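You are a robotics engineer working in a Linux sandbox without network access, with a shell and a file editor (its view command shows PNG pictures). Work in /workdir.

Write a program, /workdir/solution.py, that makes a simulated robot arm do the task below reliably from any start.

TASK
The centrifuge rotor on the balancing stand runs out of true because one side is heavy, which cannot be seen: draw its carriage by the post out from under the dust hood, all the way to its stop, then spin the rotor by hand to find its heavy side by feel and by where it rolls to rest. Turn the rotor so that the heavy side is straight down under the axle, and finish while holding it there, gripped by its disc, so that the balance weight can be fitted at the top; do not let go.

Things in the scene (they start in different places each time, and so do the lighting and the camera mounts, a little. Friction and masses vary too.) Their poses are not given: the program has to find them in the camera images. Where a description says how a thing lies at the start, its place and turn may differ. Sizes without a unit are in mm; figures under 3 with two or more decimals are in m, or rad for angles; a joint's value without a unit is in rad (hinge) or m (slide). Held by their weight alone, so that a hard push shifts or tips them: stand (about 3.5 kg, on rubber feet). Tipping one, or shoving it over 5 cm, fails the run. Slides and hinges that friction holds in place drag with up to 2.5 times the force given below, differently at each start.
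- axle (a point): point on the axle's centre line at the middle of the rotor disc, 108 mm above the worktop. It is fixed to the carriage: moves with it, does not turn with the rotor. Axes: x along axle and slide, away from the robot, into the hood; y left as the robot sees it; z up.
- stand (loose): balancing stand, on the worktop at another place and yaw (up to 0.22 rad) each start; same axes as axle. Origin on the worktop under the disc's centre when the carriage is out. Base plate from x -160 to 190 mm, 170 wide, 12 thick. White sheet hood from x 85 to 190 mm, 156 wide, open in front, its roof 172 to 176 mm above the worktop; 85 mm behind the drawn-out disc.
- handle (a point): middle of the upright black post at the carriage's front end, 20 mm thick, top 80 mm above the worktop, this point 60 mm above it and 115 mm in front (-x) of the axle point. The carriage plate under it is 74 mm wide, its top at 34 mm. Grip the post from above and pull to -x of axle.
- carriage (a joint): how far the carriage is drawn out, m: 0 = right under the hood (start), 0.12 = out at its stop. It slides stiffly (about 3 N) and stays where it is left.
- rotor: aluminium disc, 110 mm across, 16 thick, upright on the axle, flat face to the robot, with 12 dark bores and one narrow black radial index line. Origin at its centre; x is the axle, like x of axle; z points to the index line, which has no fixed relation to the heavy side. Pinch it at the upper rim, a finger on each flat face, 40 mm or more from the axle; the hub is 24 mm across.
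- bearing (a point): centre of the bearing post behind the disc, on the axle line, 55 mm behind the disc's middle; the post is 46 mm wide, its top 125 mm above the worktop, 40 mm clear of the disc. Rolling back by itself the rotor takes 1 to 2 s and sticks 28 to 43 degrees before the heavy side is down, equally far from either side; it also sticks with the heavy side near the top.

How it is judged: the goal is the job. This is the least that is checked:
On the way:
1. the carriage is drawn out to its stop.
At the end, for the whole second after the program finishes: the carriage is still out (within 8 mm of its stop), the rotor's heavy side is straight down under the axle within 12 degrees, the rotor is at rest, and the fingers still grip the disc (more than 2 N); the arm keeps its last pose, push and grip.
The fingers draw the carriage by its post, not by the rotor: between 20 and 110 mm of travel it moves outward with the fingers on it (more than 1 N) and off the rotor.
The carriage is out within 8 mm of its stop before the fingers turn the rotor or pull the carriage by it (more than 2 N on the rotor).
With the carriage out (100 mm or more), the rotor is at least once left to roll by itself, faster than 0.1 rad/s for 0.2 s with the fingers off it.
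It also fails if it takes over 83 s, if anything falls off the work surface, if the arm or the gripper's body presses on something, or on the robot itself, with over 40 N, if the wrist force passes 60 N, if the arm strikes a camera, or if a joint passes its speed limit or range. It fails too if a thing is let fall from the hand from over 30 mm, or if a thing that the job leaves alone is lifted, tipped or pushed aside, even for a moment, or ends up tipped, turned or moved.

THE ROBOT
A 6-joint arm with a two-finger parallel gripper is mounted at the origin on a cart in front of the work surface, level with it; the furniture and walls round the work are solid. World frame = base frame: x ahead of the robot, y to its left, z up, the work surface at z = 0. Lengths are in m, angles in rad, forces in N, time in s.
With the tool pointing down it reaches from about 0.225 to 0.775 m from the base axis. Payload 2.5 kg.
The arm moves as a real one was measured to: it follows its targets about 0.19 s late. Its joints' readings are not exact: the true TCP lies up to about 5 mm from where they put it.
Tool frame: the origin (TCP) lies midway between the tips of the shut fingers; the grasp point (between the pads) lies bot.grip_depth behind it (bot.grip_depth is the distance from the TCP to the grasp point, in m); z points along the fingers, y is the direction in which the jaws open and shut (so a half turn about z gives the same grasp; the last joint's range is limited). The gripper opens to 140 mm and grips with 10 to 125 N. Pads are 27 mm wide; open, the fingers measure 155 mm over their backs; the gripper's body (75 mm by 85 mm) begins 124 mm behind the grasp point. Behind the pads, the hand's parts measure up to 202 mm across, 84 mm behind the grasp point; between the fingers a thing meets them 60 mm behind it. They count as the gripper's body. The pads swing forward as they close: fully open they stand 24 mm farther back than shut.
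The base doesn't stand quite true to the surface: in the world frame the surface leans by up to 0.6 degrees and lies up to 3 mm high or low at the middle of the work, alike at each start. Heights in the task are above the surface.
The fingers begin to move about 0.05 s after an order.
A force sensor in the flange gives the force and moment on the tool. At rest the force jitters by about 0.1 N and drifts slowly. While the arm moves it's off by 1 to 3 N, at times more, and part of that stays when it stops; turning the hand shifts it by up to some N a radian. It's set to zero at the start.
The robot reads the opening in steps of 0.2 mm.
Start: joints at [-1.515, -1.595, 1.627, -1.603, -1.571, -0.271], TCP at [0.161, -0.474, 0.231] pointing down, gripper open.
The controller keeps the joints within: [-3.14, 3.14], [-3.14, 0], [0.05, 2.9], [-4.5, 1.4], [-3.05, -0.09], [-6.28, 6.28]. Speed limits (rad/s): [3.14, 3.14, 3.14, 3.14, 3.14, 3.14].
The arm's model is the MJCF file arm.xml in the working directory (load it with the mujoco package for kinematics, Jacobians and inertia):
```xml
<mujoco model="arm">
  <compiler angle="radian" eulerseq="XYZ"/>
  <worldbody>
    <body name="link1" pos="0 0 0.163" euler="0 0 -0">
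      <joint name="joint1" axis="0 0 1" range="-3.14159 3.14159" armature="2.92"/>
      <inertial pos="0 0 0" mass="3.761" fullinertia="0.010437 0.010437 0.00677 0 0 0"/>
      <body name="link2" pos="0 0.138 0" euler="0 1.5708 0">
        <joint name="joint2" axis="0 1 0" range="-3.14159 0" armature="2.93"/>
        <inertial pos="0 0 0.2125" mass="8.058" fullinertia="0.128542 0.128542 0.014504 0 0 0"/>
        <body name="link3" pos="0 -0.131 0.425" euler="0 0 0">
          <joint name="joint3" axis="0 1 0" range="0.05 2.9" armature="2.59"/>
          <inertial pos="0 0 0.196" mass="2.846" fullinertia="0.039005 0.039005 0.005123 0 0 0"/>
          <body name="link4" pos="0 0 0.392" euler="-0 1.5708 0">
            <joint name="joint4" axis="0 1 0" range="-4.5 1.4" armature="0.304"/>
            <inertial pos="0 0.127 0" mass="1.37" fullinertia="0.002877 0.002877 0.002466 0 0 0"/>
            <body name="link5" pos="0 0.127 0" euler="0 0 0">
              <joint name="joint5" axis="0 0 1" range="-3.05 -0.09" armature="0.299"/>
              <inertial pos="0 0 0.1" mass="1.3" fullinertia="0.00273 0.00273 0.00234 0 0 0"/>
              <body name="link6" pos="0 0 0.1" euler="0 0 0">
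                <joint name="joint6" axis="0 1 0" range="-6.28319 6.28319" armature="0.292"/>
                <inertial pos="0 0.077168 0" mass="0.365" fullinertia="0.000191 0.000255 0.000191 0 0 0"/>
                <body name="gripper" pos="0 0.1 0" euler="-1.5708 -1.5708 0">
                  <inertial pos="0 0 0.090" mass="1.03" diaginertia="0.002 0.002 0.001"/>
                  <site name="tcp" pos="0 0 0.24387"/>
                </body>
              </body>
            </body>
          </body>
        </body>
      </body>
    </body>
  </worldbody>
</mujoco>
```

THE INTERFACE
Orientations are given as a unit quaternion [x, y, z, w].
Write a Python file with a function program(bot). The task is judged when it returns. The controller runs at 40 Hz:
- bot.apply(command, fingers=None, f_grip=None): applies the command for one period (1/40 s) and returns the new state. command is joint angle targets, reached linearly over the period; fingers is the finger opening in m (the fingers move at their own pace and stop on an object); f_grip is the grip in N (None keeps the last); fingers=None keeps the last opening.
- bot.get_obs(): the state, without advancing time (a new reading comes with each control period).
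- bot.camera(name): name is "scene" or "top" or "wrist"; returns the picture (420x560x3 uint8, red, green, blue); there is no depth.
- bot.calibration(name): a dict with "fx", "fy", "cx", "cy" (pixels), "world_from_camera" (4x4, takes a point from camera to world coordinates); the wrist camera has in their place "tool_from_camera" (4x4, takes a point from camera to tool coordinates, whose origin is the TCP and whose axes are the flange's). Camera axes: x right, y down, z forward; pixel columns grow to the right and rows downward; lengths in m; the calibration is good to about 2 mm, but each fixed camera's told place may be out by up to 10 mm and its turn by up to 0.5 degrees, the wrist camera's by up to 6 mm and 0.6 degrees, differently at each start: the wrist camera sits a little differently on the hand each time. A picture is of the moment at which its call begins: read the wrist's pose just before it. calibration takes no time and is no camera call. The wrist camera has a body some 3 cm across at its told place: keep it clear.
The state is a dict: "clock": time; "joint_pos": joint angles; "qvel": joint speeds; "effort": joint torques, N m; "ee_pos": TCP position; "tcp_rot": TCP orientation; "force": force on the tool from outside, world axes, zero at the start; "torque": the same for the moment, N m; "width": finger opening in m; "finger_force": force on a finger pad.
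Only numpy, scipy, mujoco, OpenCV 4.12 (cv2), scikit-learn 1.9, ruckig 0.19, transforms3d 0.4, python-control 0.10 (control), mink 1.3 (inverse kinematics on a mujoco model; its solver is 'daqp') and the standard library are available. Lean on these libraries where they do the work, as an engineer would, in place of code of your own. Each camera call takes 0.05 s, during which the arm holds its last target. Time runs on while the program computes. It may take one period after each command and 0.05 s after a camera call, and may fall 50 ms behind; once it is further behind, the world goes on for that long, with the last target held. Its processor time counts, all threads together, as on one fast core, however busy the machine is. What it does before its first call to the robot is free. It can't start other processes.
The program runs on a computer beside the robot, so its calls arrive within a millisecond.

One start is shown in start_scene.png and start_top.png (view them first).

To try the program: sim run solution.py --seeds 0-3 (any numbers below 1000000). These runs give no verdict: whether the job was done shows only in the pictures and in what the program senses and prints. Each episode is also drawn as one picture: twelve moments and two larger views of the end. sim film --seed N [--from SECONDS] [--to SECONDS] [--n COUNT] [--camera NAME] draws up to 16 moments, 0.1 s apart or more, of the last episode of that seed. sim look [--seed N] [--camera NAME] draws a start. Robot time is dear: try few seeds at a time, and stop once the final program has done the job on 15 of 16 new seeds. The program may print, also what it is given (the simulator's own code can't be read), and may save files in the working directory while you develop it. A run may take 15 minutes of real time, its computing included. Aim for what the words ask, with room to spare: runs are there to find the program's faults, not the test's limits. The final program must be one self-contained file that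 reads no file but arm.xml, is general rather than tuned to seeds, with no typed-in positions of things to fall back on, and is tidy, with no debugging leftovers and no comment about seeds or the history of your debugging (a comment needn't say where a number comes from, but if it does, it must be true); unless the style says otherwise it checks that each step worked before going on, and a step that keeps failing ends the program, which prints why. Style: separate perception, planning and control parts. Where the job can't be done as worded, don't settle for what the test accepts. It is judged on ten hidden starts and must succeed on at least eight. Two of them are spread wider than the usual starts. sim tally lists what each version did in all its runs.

View /workdir/start_scene.png

View /workdir/start_top.png

```bash
cd /workdir; ls -la; sim --help; nproc; cat arm.xml | head -5
```

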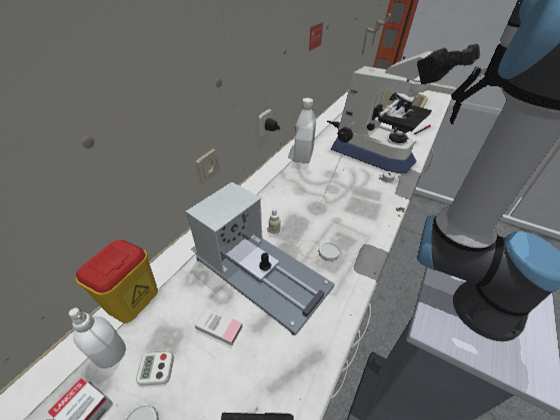

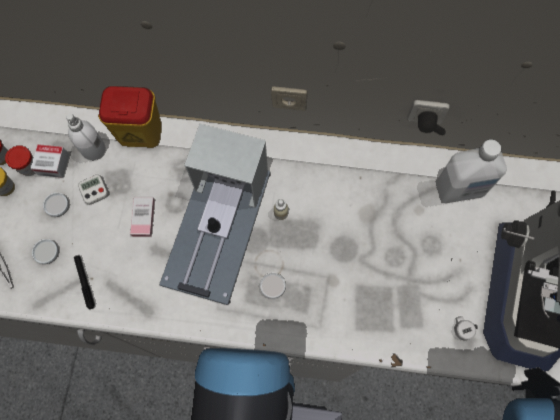

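```text
total 628
drwxr-xr-x  3 agent agent   4096 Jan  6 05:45 .
drwxr-xr-x 23 root  root    4096 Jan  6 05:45 ..
-rw-r--r--  1 agent agent   1910 Jan  1  1970 arm.xml
drwxr-xr-x  2 agent agent   4096 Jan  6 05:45 pics
-rw-r--r--  1 agent agent 351068 Jan  1  1970 start_scene.png
-rw-r--r--  1 agent agent 273197 Jan  1  1970 start_top.png
usage: sim [-h] {run,look,film,tally} ...

positional arguments:
  {run,look,film,tally}

options:
  -h, --help            show this help message and exit
4
<mujoco model="arm">
  <compiler angle="radian" eulerseq="XYZ"/>
  <worldbody>
    <body name="link1" pos="0 0 0.163" euler="0 0 -0">
      <joint name="joint1" axis="0 0 1" range="-3.14159 3.14159" armature="2.92"/>
```

```bash
cd /workdir; for c in run look film tally; do sim $c --help; done; ls pics; python -V; sim tally
```

```text
usage: sim run [-h] [--seeds SEEDS] [--film] program

positional arguments:
  program

options:
  -h, --help     show this help message and exit
  --seeds SEEDS
  --film
usage: sim look [-h] [--seed SEED] [--camera CAMERA]

options:
  -h, --help       show this help message and exit
  --seed SEED
  --camera CAMERA
usage: sim film [-h] [--seed SEED] [--from START] [--to STOP] [--n N]
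                [--camera CAMERA]

options:
  -h, --help       show this help message and exit
  --seed SEED
  --from START
  --to STOP
  --n N
  --camera CAMERA
usage: sim tally [-h] [program]

positional arguments:
  program

options:
  -h, --help  show this help message and exit
Python 3.13.15
no runs yet
```

```bash
cd /workdir; for s in 0 1 2 3 4 5; do sim look --seed $s; done; sim look --seed 0 --camera wrist; ls -la pics
```

```text
picture: /workdir/pics/look_1.png
picture: /workdir/pics/look_2.png
picture: /workdir/pics/look_3.png
picture: /workdir/pics/look_4.png
picture: /workdir/pics/look_5.png
picture: /workdir/pics/look_6.png
picture: /workdir/pics/look_7.png
total 2400
drwxr-xr-x 2 agent agent   4096 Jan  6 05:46 .
drwxr-xr-x 3 agent agent   4096 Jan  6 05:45 ..
-rw-r--r-- 1 agent agent 335875 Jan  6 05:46 look_1.png
-rw-r--r-- 1 agent agent 340957 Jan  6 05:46 look_2.png
-rw-r--r-- 1 agent agent 346376 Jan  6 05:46 look_3.png
-rw-r--r-- 1 agent agent 343247 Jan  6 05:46 look_4.png
-rw-r--r-- 1 agent agent 336230 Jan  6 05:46 look_5.png
-rw-r--r-- 1 agent agent 340119 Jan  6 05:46 look_6.png
-rw-r--r-- 1 agent agent 387063 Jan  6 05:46 look_7.png
```

```bash
cd /workdir; for s in 0 1 2 3 4 5; do sim look --seed $s --camera top; done; python -c "
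import cv2,numpy as np
for n,r in (('a',range(1,7)),('b',range(8,14))):
    im=[cv2.imread(f'pics/look_{i}.png') for i in r]
    print(im[0].shape)
    cv2.imwrite(f'/tmp/{n}.png',np.vstack([np.hstack(im[:3]),np.hstack(im[3:])]))
"
```

View /tmp/a.png

View /tmp/b.png

View /workdir/pics/look_7.png

```text
picture: /workdir/pics/look_8.png
picture: /workdir/pics/look_9.png
picture: /workdir/pics/look_10.png
picture: /workdir/pics/look_11.png
picture: /workdir/pics/look_12.png
picture: /workdir/pics/look_13.png
(420, 560, 3)
(420, 560, 3)
```

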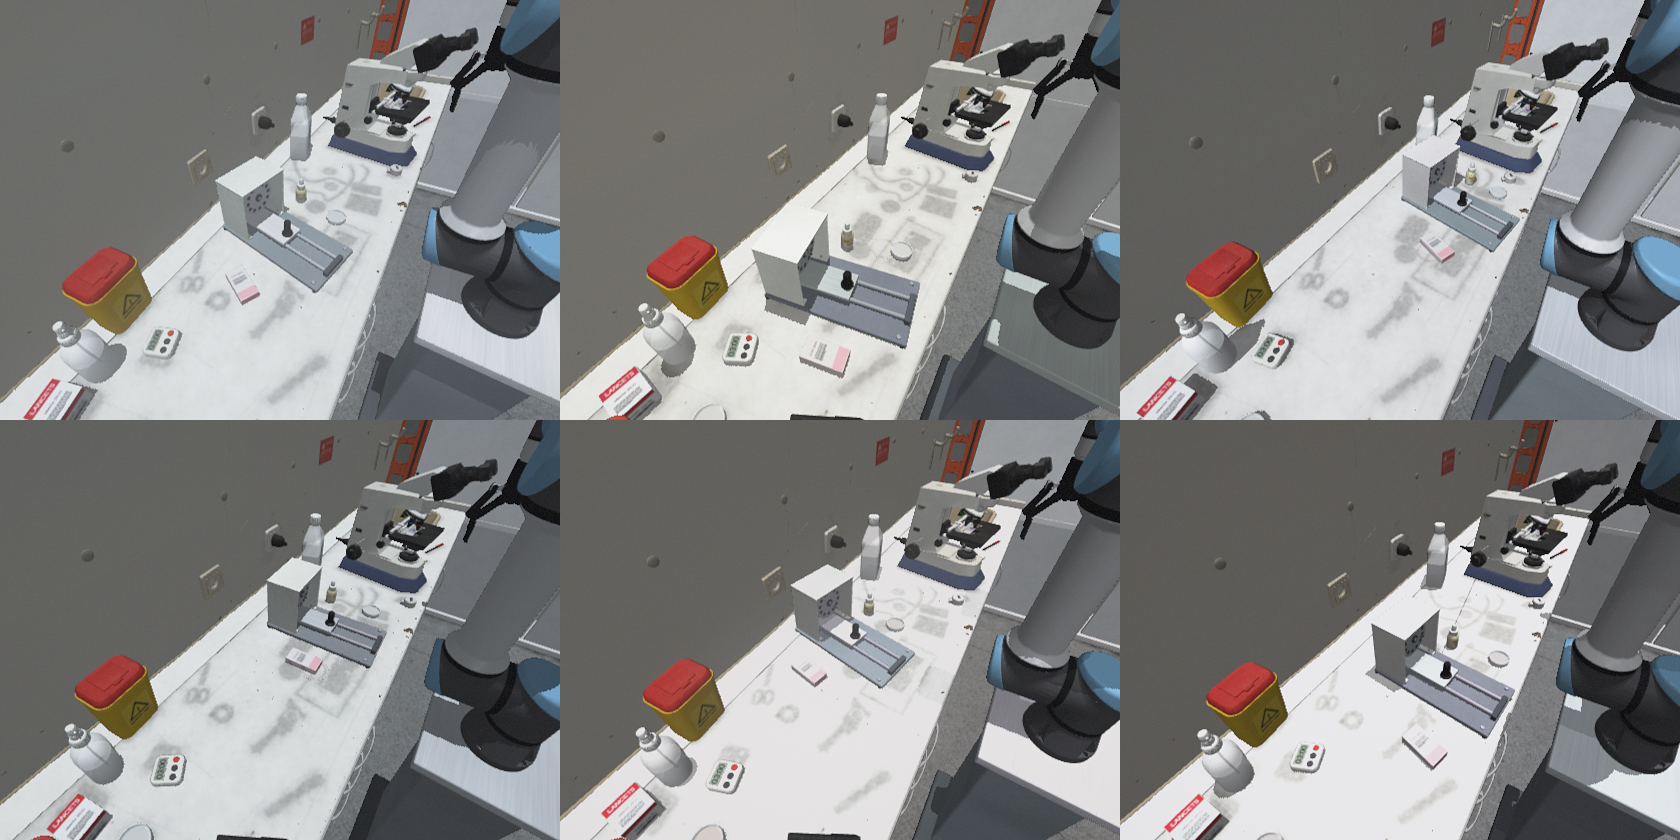

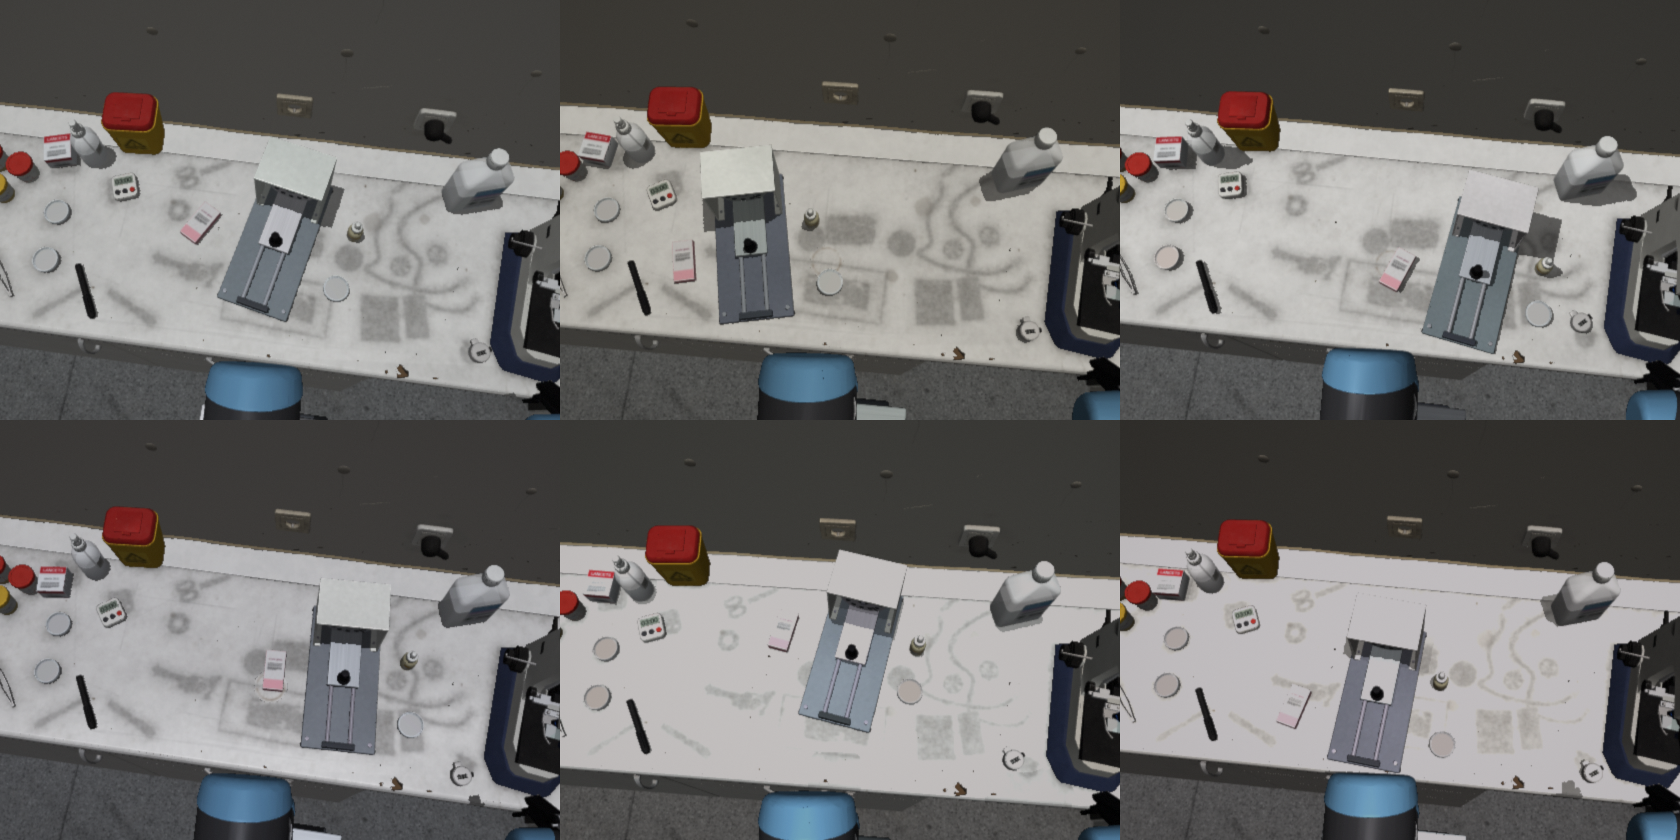

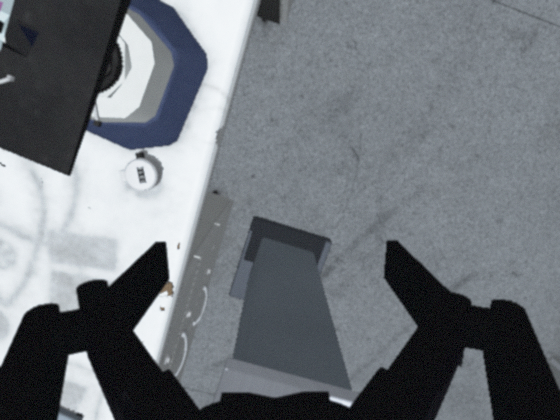

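```bash
cd /workdir; mkdir -p dev data; cat > dev/grab.py <<'E'
import numpy as np, pickle, time, os
def program(bot):
    o=bot.get_obs()
    d={'obs':o}
    for n in ('scene','top','wrist'):
        d[n]=(bot.camera(n),bot.calibration(n))
    np.set_printoptions(precision=4,suppress=True)
    print(o,bot.grip_depth,[x for x in dir(bot) if x[0]!='_'])
    for n in ('scene','top','wrist'): print(n,d[n][1])
    pickle.dump(d,open('data/start_%d.pkl'%time.time_ns(),'wb'))
E
sim run dev/grab.py --seeds 0-1; ls data
```

```text
seed 0: ran (1.45 s)
  peaks (forces smoothed over 0.04 s; joint_speed as a share of its limit): {'wrist_N': 0.02, 'joint_speed': 0.0}
  printed:
    {'clock': 0.0, 'joint_pos': array([-1.5153, -1.5945,  1.6272, -1.6035, -1.5708, -0.2713]), 'qvel': array([ 0.0006, -0.    , -0.0002, -0.0007, -0.0002,  0.0002]), 'effort': array([ -0.0586, -22.3743, -23.7075,  -2.6527,  -0.0055,   0.0059]), 'ee_pos': array([ 0.1605, -0.4735,  0.2312]), 'tcp_rot': array([ 0.8127, -0.5826, -0.    , -0.    ]), 'force': array([0., 0., 0.]), 'torque': array([-0.    , -0.0005,  0.0003]), 'finger_force': 0.0, 'width': 0.139984} 0.0188 ['PlanningError', 'apply', 'calibration', 'camera', 'get_obs', 'grip_depth']
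    scene {'fx': 298.4437287679777, 'fy': 298.4437287679777, 'cx': 283.31651095261003, 'cy': 207.9888186175482, 'world_from_camera': array([[-0.8783, -0.3106,  0.3634,  0.2468],
           [-0.4777,  0.6017, -0.6402,  0.545 ],
           [-0.0198, -0.7359, -0.6768,  0.6539],
           [ 0.    ,  0.    ,  0.    ,  1.    ]])}
    top {'fx': 576.7785347722651, 'fy': 576.7785347722651, 'cx': 280.35914760360856, 'cy': 211.802650195865, 'world_from_camera': array([[ 0.1232, -0.9354,  0.3314,  0.1519],
           [-0.9924, -0.1143,  0.0465, -0.0206],
           [-0.0056, -0.3346, -0.9423,  1.3306],
           [ 0.    ,  0.    ,  0.    ,  1.    ]])}
    wrist {'fx': 328.2220462952296, 'fy': 328.2220462952296, 'cx': 280.3926946075434, 'cy': 206.61922453586672, 'tool_from_camera': array([[-0.0002, -0.97  , -0.2429,  0.0808],
           [ 1.    , -0.0003,  0.0004,  0.0045],
           [-0.0004, -0.2429,  0.97  , -0.2239],
           [ 0.    ,  0.    ,  0.    ,  1.    ]])}
seed 1: ran (1.45 s)
  peaks (forces smoothed over 0.04 s; joint_speed as a share of its limit): {'wrist_N': 0.02, 'joint_speed': 0.0}
  printed:
    {'clock': 0.0, 'joint_pos': array([-1.5153, -1.5945,  1.6272, -1.6035, -1.5708, -0.2713]), 'qvel': array([ 0.0002,  0.0003, -0.0001, -0.0004,  0.0009,  0.0007]), 'effort': array([ -0.0554, -22.3935, -23.7002,  -2.6505,   0.0108,   0.0137]), 'ee_pos': array([ 0.1605, -0.4735,  0.2312]), 'tcp_rot': array([ 0.8127, -0.5827, -0.    ,  0.    ]), 'force': array([0., 0., 0.]), 'torque': array([0.0053, 0.0035, 0.002 ]), 'finger_force': 0.0, 'width': 0.139984} 0.0188 ['PlanningError', 'apply', 'calibration', 'camera', 'get_obs', 'grip_depth']
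    scene {'fx': 298.4437287679777, 'fy': 298.4437287679777, 'cx': 283.31651095261003, 'cy': 207.9888186175482, 'world_from_camera': array([[-0.8463, -0.3569,  0.3953,  0.2647],
           [-0.5326,  0.5774, -0.6189,  0.5646],
           [-0.0073, -0.7343, -0.6787,  0.6528],
           [ 0.    ,  0.    ,  0.    ,  1.    ]])}
    top {'fx': 576.7785347722651, 'fy': 576.7785347722651, 'cx': 280.35914760360856, 'cy': 211.802650195865, 'world_from_camera': array([[ 0.0877, -0.947 ,  0.3089,  0.1467],
           [-0.996 , -0.0773,  0.0456, -0.0298],
           [-0.0193, -0.3117, -0.95  ,  1.3229],
           [ 0.    ,  0.    ,  0.    ,  1.    ]])}
    wrist {'fx': 328.2220462952296, 'fy': 328.2220462952296, 'cx': 280.3926946075434, 'cy': 206.61922453586672, 'tool_from_camera': array([[-0.0002, -0.97  , -0.2429,  0.0808],
           [ 1.    , -0.0003,  0.0004,  0.0045],
           [-0.0004, -0.2429,  0.97  , -0.2239],
           [ 0.    ,  0.    ,  0.    ,  1.    ]])}
2 run
start_1799214416016106198.pkl
start_1799214416175176299.pkl
```

```bash
cd /workdir; cat > dev/rect.py <<'E'
import pickle,glob,cv2,numpy as np
out=[]
for f in sorted(glob.glob('data/start_*.pkl')):
    d=pickle.load(open(f,'rb')); im,c=d['top']
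    xs=np.arange(0.95,0.15,-0.0015); ys=np.arange(0.7,-0.7,-0.0015)
    X,Y=np.meshgrid(xs,ys,indexing='ij'); P=np.stack([X,Y,0*X+0.012],-1)
    T=np.linalg.inv(c['world_from_camera']); p=P@T[:3,:3].T+T[:3,3]
    u=(c['fx']*p[...,0]/p[...,2]+c['cx']).astype('f4'); v=(c['fy']*p[...,1]/p[...,2]+c['cy']).astype('f4')
    r=cv2.remap(im,u,v,cv2.INTER_CUBIC)[...,::-1].copy()
    for x in np.arange(0.2,0.95,0.1):
        i=int((0.95-x)/0.0015); cv2.line(r,(0,i),(15,i),(0,0,255)); cv2.putText(r,'%.1f'%x,(16,i),0,0.4,(0,0,255))
    for y in np.arange(-0.6,0.7,0.1):
        i=int((0.7-y)/0.0015); cv2.line(r,(i,0),(i,15),(0,0,255)); cv2.putText(r,'%.1f'%y,(i,26),0,0.4,(0,0,255))
    out.append(r)
cv2.imwrite('/tmp/a.png',np.vstack(out))
E
python dev/rect.py
```

View /tmp/a.png

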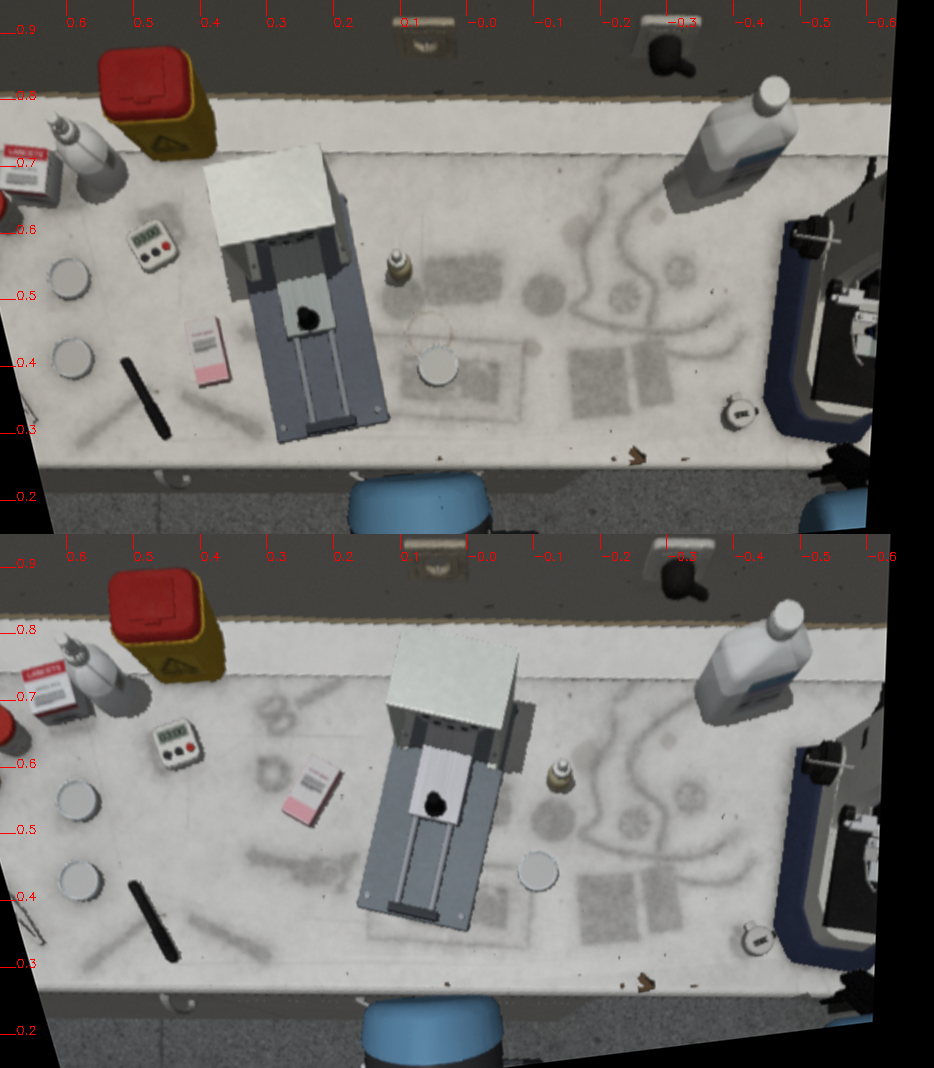

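```bash
cd /workdir; python -c "
import pickle,glob,cv2,numpy as np
np.set_printoptions(precision=3,suppress=True)
f=sorted(glob.glob('data/start_*.pkl'))[0]
d=pickle.load(open(f,'rb')); im,c=d['scene']
T=c['world_from_camera']
def ray(u,v): return T[:3,:3]@np.array([(u-c['cx'])/c['fx'],(v-c['cy'])/c['fy'],1])
for n,(u,v),y in (('base',(330,152),-.45),('base',(410,170),-.45),('top',(352,62),-.52),('top',(410,68),-.52),('eye',(476,36),-.52),('eye',(476,36),-.56),('bottle',(302,95),-.37),('knob',(342,130),-.46)):
    r=ray(u,v); print(n,T[:3,3]+r*(y-T[1,3])/r[1])
cv2.imwrite('/tmp/a.png',np.hstack([cv2.resize(im[0:210,280:560,::-1],None,fx=3,fy=3,interpolation=cv2.INTER_CUBIC),cv2.resize(im[120:330,180:400,::-1],None,fx=3,fy=3,interpolation=cv2.INTER_CUBIC)]))
"
```

View /tmp/a.png

```bash
cd /workdir; sed -i '/print(/d' dev/grab.py; sim run dev/grab.py --seeds 2-11 | grep -c ran
```

```text
base [ 0.678 -0.45  -0.026]
base [ 0.355 -0.45   0.003]
top [ 0.662 -0.52   0.313]
top [ 0.463 -0.52   0.325]
eye [ 0.31  -0.52   0.435]
eye [ 0.312 -0.56   0.427]
bottle [ 0.777 -0.37   0.222]
knob [ 0.642 -0.46   0.081]
```

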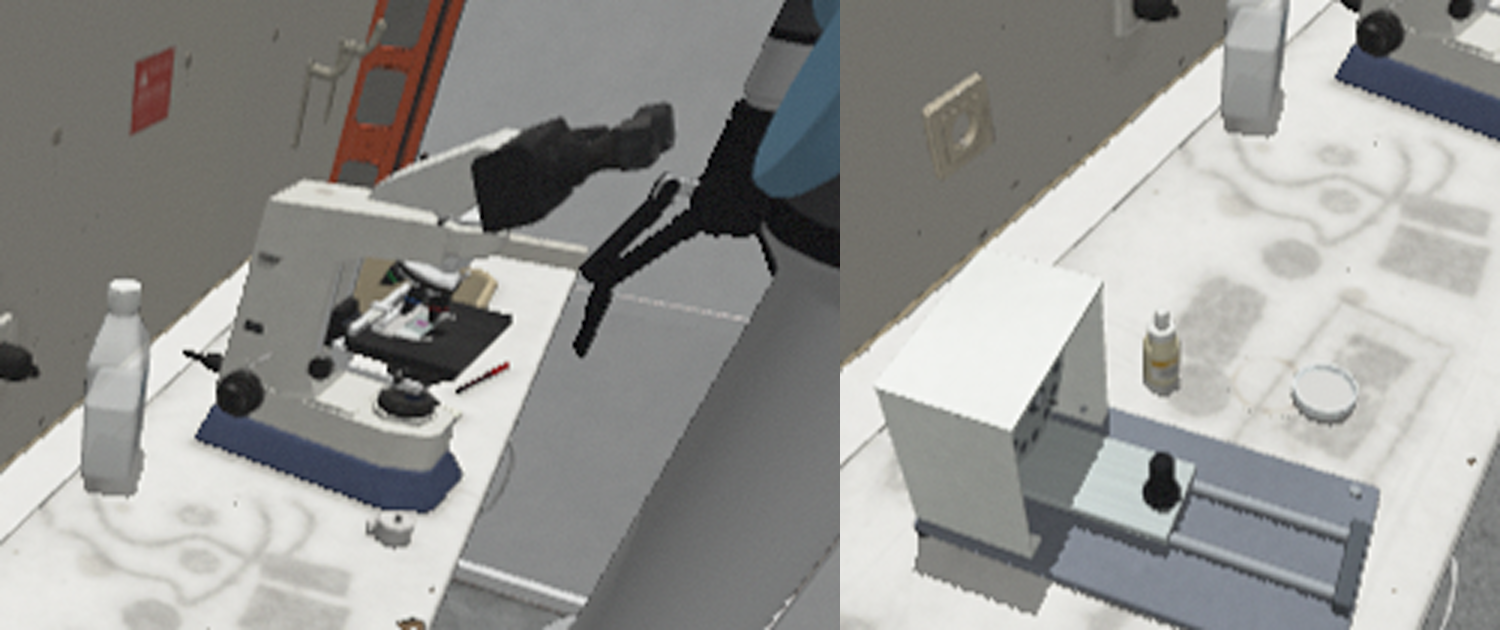

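```text
10
```

```bash
cd /workdir; cat > dev/coarse.py <<'E'
import pickle,glob,cv2,numpy as np,time
from scipy.spatial.transform import Rotation as Rot
def proj(c,T,P):
    p=(P-T[:3,3])@T[:3,:3]
    return np.stack([c['fx']*p[...,0]/p[...,2]+c['cx'],c['fy']*p[...,1]/p[...,2]+c['cy']],-1)
def coarse(im,c):
    cell=0.004
    xs=np.arange(0.15,0.9,cell); ys=np.arange(-0.6,0.6,cell)
    X,Y=np.meshgrid(xs,ys,indexing='ij'); uv=proj(c,c['world_from_camera'],np.stack([X,Y,0*X+0.012],-1)).astype('f4')
    g=cv2.GaussianBlur(im[...,0].astype('f4'),(0,0),0.8)
    r=cv2.remap(g,uv[...,0],uv[...,1],cv2.INTER_LINEAR,borderMode=cv2.BORDER_REPLICATE)
    r=np.minimum(r,np.percentile(r,70))
    n=50; a=np.arange(-n,n+1)*cell; U,V=np.meshgrid(a,a,indexing='ij')
    r=cv2.copyMakeBorder(r,n,n,n,n,cv2.BORDER_REPLICATE)
    best=[]
    for yaw in np.arange(-0.45,0.451,0.03):
        x=np.cos(yaw)*U+np.sin(yaw)*V; y=np.abs(-np.sin(yaw)*U+np.cos(yaw)*V)
        plate=(x>-0.16)&(y<0.085)
        mask=(x>-0.176)&(x<0.06)&(y<0.105)&~((x>-0.02)&(y<0.055))
        s=cv2.matchTemplate(r,(~plate).astype('f4'),cv2.TM_CCOEFF_NORMED,mask=mask.astype('f4'))
        s=np.nan_to_num(s,posinf=0,neginf=0)
        i,j=np.unravel_index(s.argmax(),s.shape); best.append((s[i,j],xs[i],ys[j],yaw))
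    return max(best)
if __name__=='__main__':
  out=[]
  for f in sorted(glob.glob('data/start_*.pkl')):
    d=pickle.load(open(f,'rb')); im,c=d['top']
    t=time.process_time(); s,x,y,yaw=coarse(im,c); print(np.round([s,x,y,yaw],3),time.process_time()-t)
    R=Rot.from_euler('z',yaw).as_matrix(); o=im[...,::-1].copy()
    for poly in ([[-.16,-.085,.012],[-.16,.085,.012],[.19,.085,.012],[.19,-.085,.012]],[[.085,-.078,.176],[.085,.078,.176],[.19,.078,.176],[.19,-.078,.176]],[[.005,0,.034],[.005,0,.08]]):
        cv2.polylines(o,[np.round(proj(c,c['world_from_camera'],np.array(poly)@R.T+[x,y,0])).astype('i4')],True,(0,0,255))
    out.append(o[90:380,80:500])
  cv2.imwrite('/tmp/a.png',np.vstack([np.hstack(out[i:i+4]) for i in (0,4,8)]))
E
python dev/coarse.py
```

View /tmp/a.png

```text
[0.946 0.458 0.232 0.21 ] 0.581307867
[ 0.875  0.526  0.048 -0.21 ] 0.51392975
[ 0.846  0.454 -0.16  -0.18 ] 0.5203693629999999
[ 0.861  0.486 -0.132  0.03 ] 0.5035178119999997
[ 0.843  0.542 -0.004 -0.18 ] 0.4905705469999999
[ 0.767  0.438  0.068 -0.09 ] 0.5119287369999999
[ 0.852  0.47  -0.052 -0.03 ] 0.503327166
[0.885 0.51  0.06  0.12 ] 0.5204899209999994
[ 0.871  0.49  -0.168  0.12 ] 0.5536837830000003
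[ 0.878  0.49  -0.024 -0.12 ] 0.6370426550000001
[ 0.928  0.51   0.028 -0.18 ] 0.6063332140000002
[ 0.764  0.462 -0.112 -0.21 ] 0.6450015030000005
```

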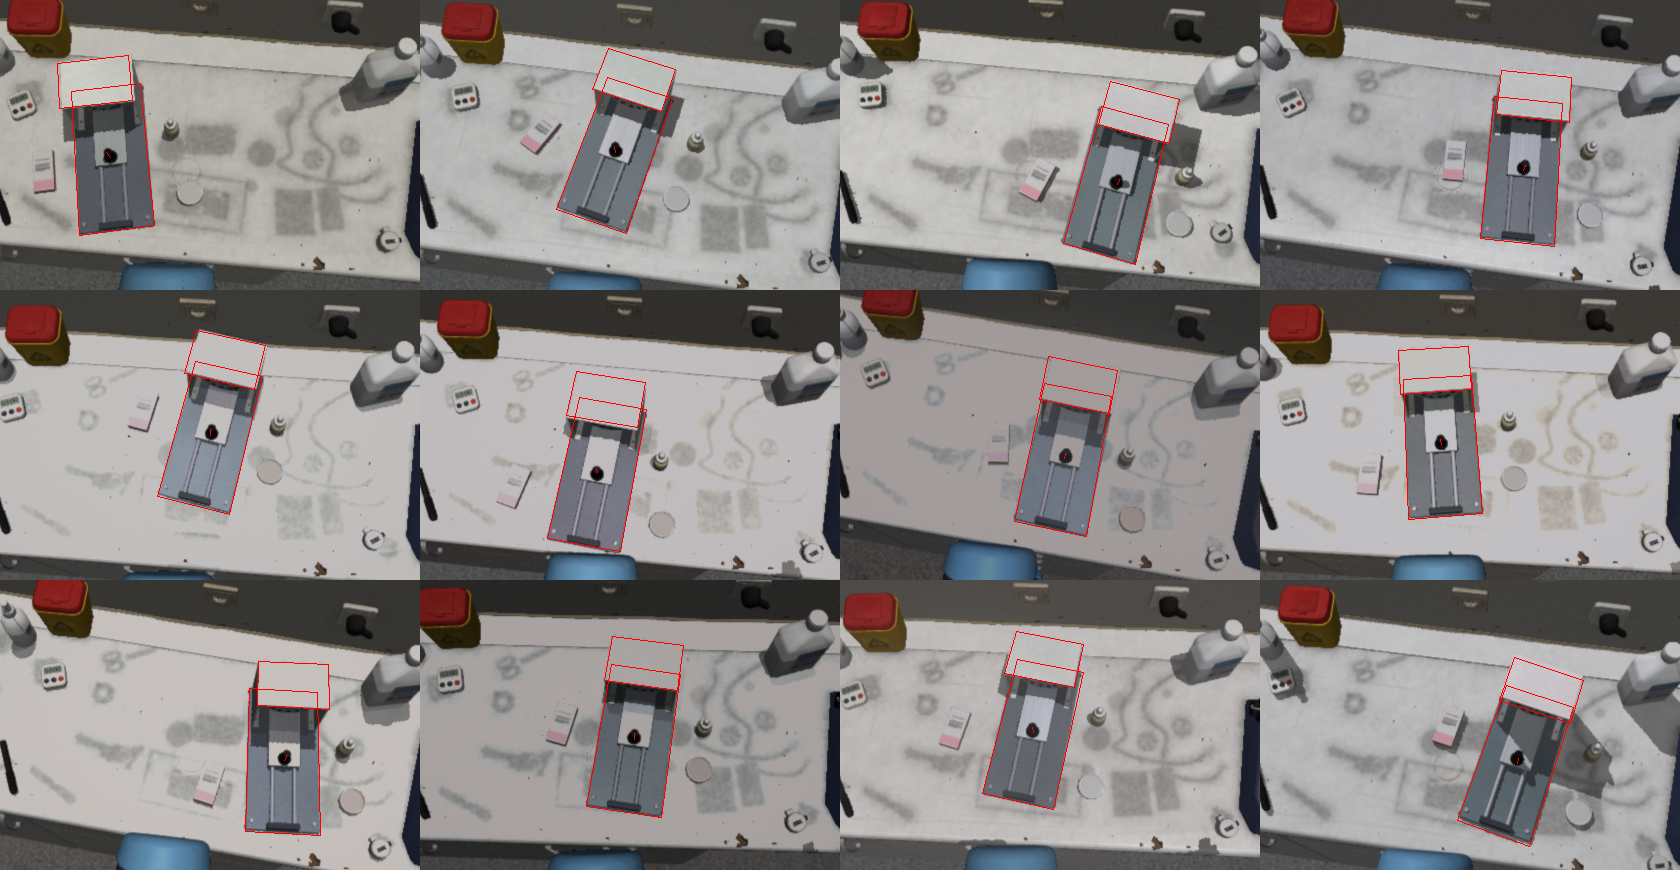

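```bash
cd /workdir; cat > dev/armlib.py <<'E'
import numpy as np, mujoco, mink, cv2, pickle, time
from ruckig import InputParameter, Ruckig, Trajectory
from scipy.spatial.transform import Rotation
DT=0.025
def pose(p=(0,0,0),R=None):
    T=np.eye(4); T[:3,3]=p
    if R is not None: T[:3,:3]=R
    return T
def rot(ax,a): return Rotation.from_euler(ax,a).as_matrix()
def down(yaw): return rot('z',yaw)@np.diag([1.,-1,-1])
class Kin:
    def __init__(s):
        s.m=mujoco.MjModel.from_xml_path('arm.xml'); s.c=mink.Configuration(s.m)
        s.t=mink.FrameTask('tcp','site',1.0,0.3)
    def fk(s,q):
        s.c.update(q); return s.c.get_transform_frame_to_world('tcp','site').as_matrix()
    def ik(s,T,q):
        s.c.update(q); s.t.set_target(mink.SE3.from_matrix(T))
        for _ in range(60):
            if np.linalg.norm(s.t.compute_error(s.c))<2e-5: return s.c.q.copy()
            v=mink.solve_ik(s.c,[s.t],1.0,'daqp',damping=1e-6)
            s.c.integrate_inplace(v*min(1,0.4/np.abs(v).max()),1.0)
        raise RuntimeError('ik')
def profile(a,b,v,acc,j):
    n=len(a); i=InputParameter(n); i.current_position=list(a); i.target_position=list(b)
    i.max_velocity=list(np.broadcast_to(v,n)); i.max_acceleration=list(np.broadcast_to(acc,n)); i.max_jerk=list(np.broadcast_to(j,n))
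    tr=Trajectory(n); Ruckig(n).calculate(i,tr)
    return [np.array(tr.at_time(min(t,tr.duration))[0]) for t in np.arange(DT,tr.duration+DT,DT)]
class Rec:
    def __init__(s,bot): s.b=bot; s.log=[]; s.pics=[]; s.grip_depth=bot.grip_depth
    def apply(s,q,fingers=None,f_grip=None):
        o=s.b.apply(q,fingers,f_grip); s.log.append(dict(o,cmd=np.array(q))); return o
    def get_obs(s): return s.b.get_obs()
    def calibration(s,n): return s.b.calibration(n)
    def camera(s,n):
        o=s.b.get_obs(); im=s.b.camera(n); s.pics.append((n,im,s.b.calibration(n),o)); return im
    def save(s,tag): pickle.dump((s.log,s.pics),open('data/%s_%d.pkl'%(tag,time.time_ns()),'wb'))
E
cat > dev/t1.py <<'E'
from dev.armlib import *
np.set_printoptions(precision=2,suppress=True)
k=Kin(); q0=np.array([-1.515,-1.595,1.627,-1.603,-1.571,-0.271])
for x,y,yaw in ((.44,-.25,.22),(.42,0,0),(.56,.28,-.22),(.42,.1,.22)):
  S=pose((x,y,0),rot('z',yaw)); print(x,y,yaw)
  q=k.ik(pose((.25,-.25,.27),down(-.6)),q0); print(q)
  def show(n,T):
    global q
    q=k.ik(S@T,q); print(n,q,[k.c.data.body(b).xpos.round(2).tolist() for b in ('link4','link5','link6')])
  for a in (0,np.pi/2,np.pi): show('sv',pose((-.04,0,.21),down(a)))
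  show('out',pose((-.115,0,.045),down(np.pi)))
  for t in (-.7,0,.7): show('tilt',pose((0,0,.108),rot('x',t))@pose((0,0,.035),down(np.pi/2)))
  show('look',pose((-.09,0,.17),rot('y',-.35)@down(np.pi/2)))
E
PYTHONPATH=. python dev/t1.py
```

```text
Traceback (most recent call last):
  File "/workdir/dev/t1.py", line 1, in <module>
    from dev.armlib import *
  File "/workdir/dev/armlib.py", line 1, in <module>
    import numpy as np, mujoco, mink, cv2, pickle, time
ModuleNotFoundError: No module named 'mink'
```

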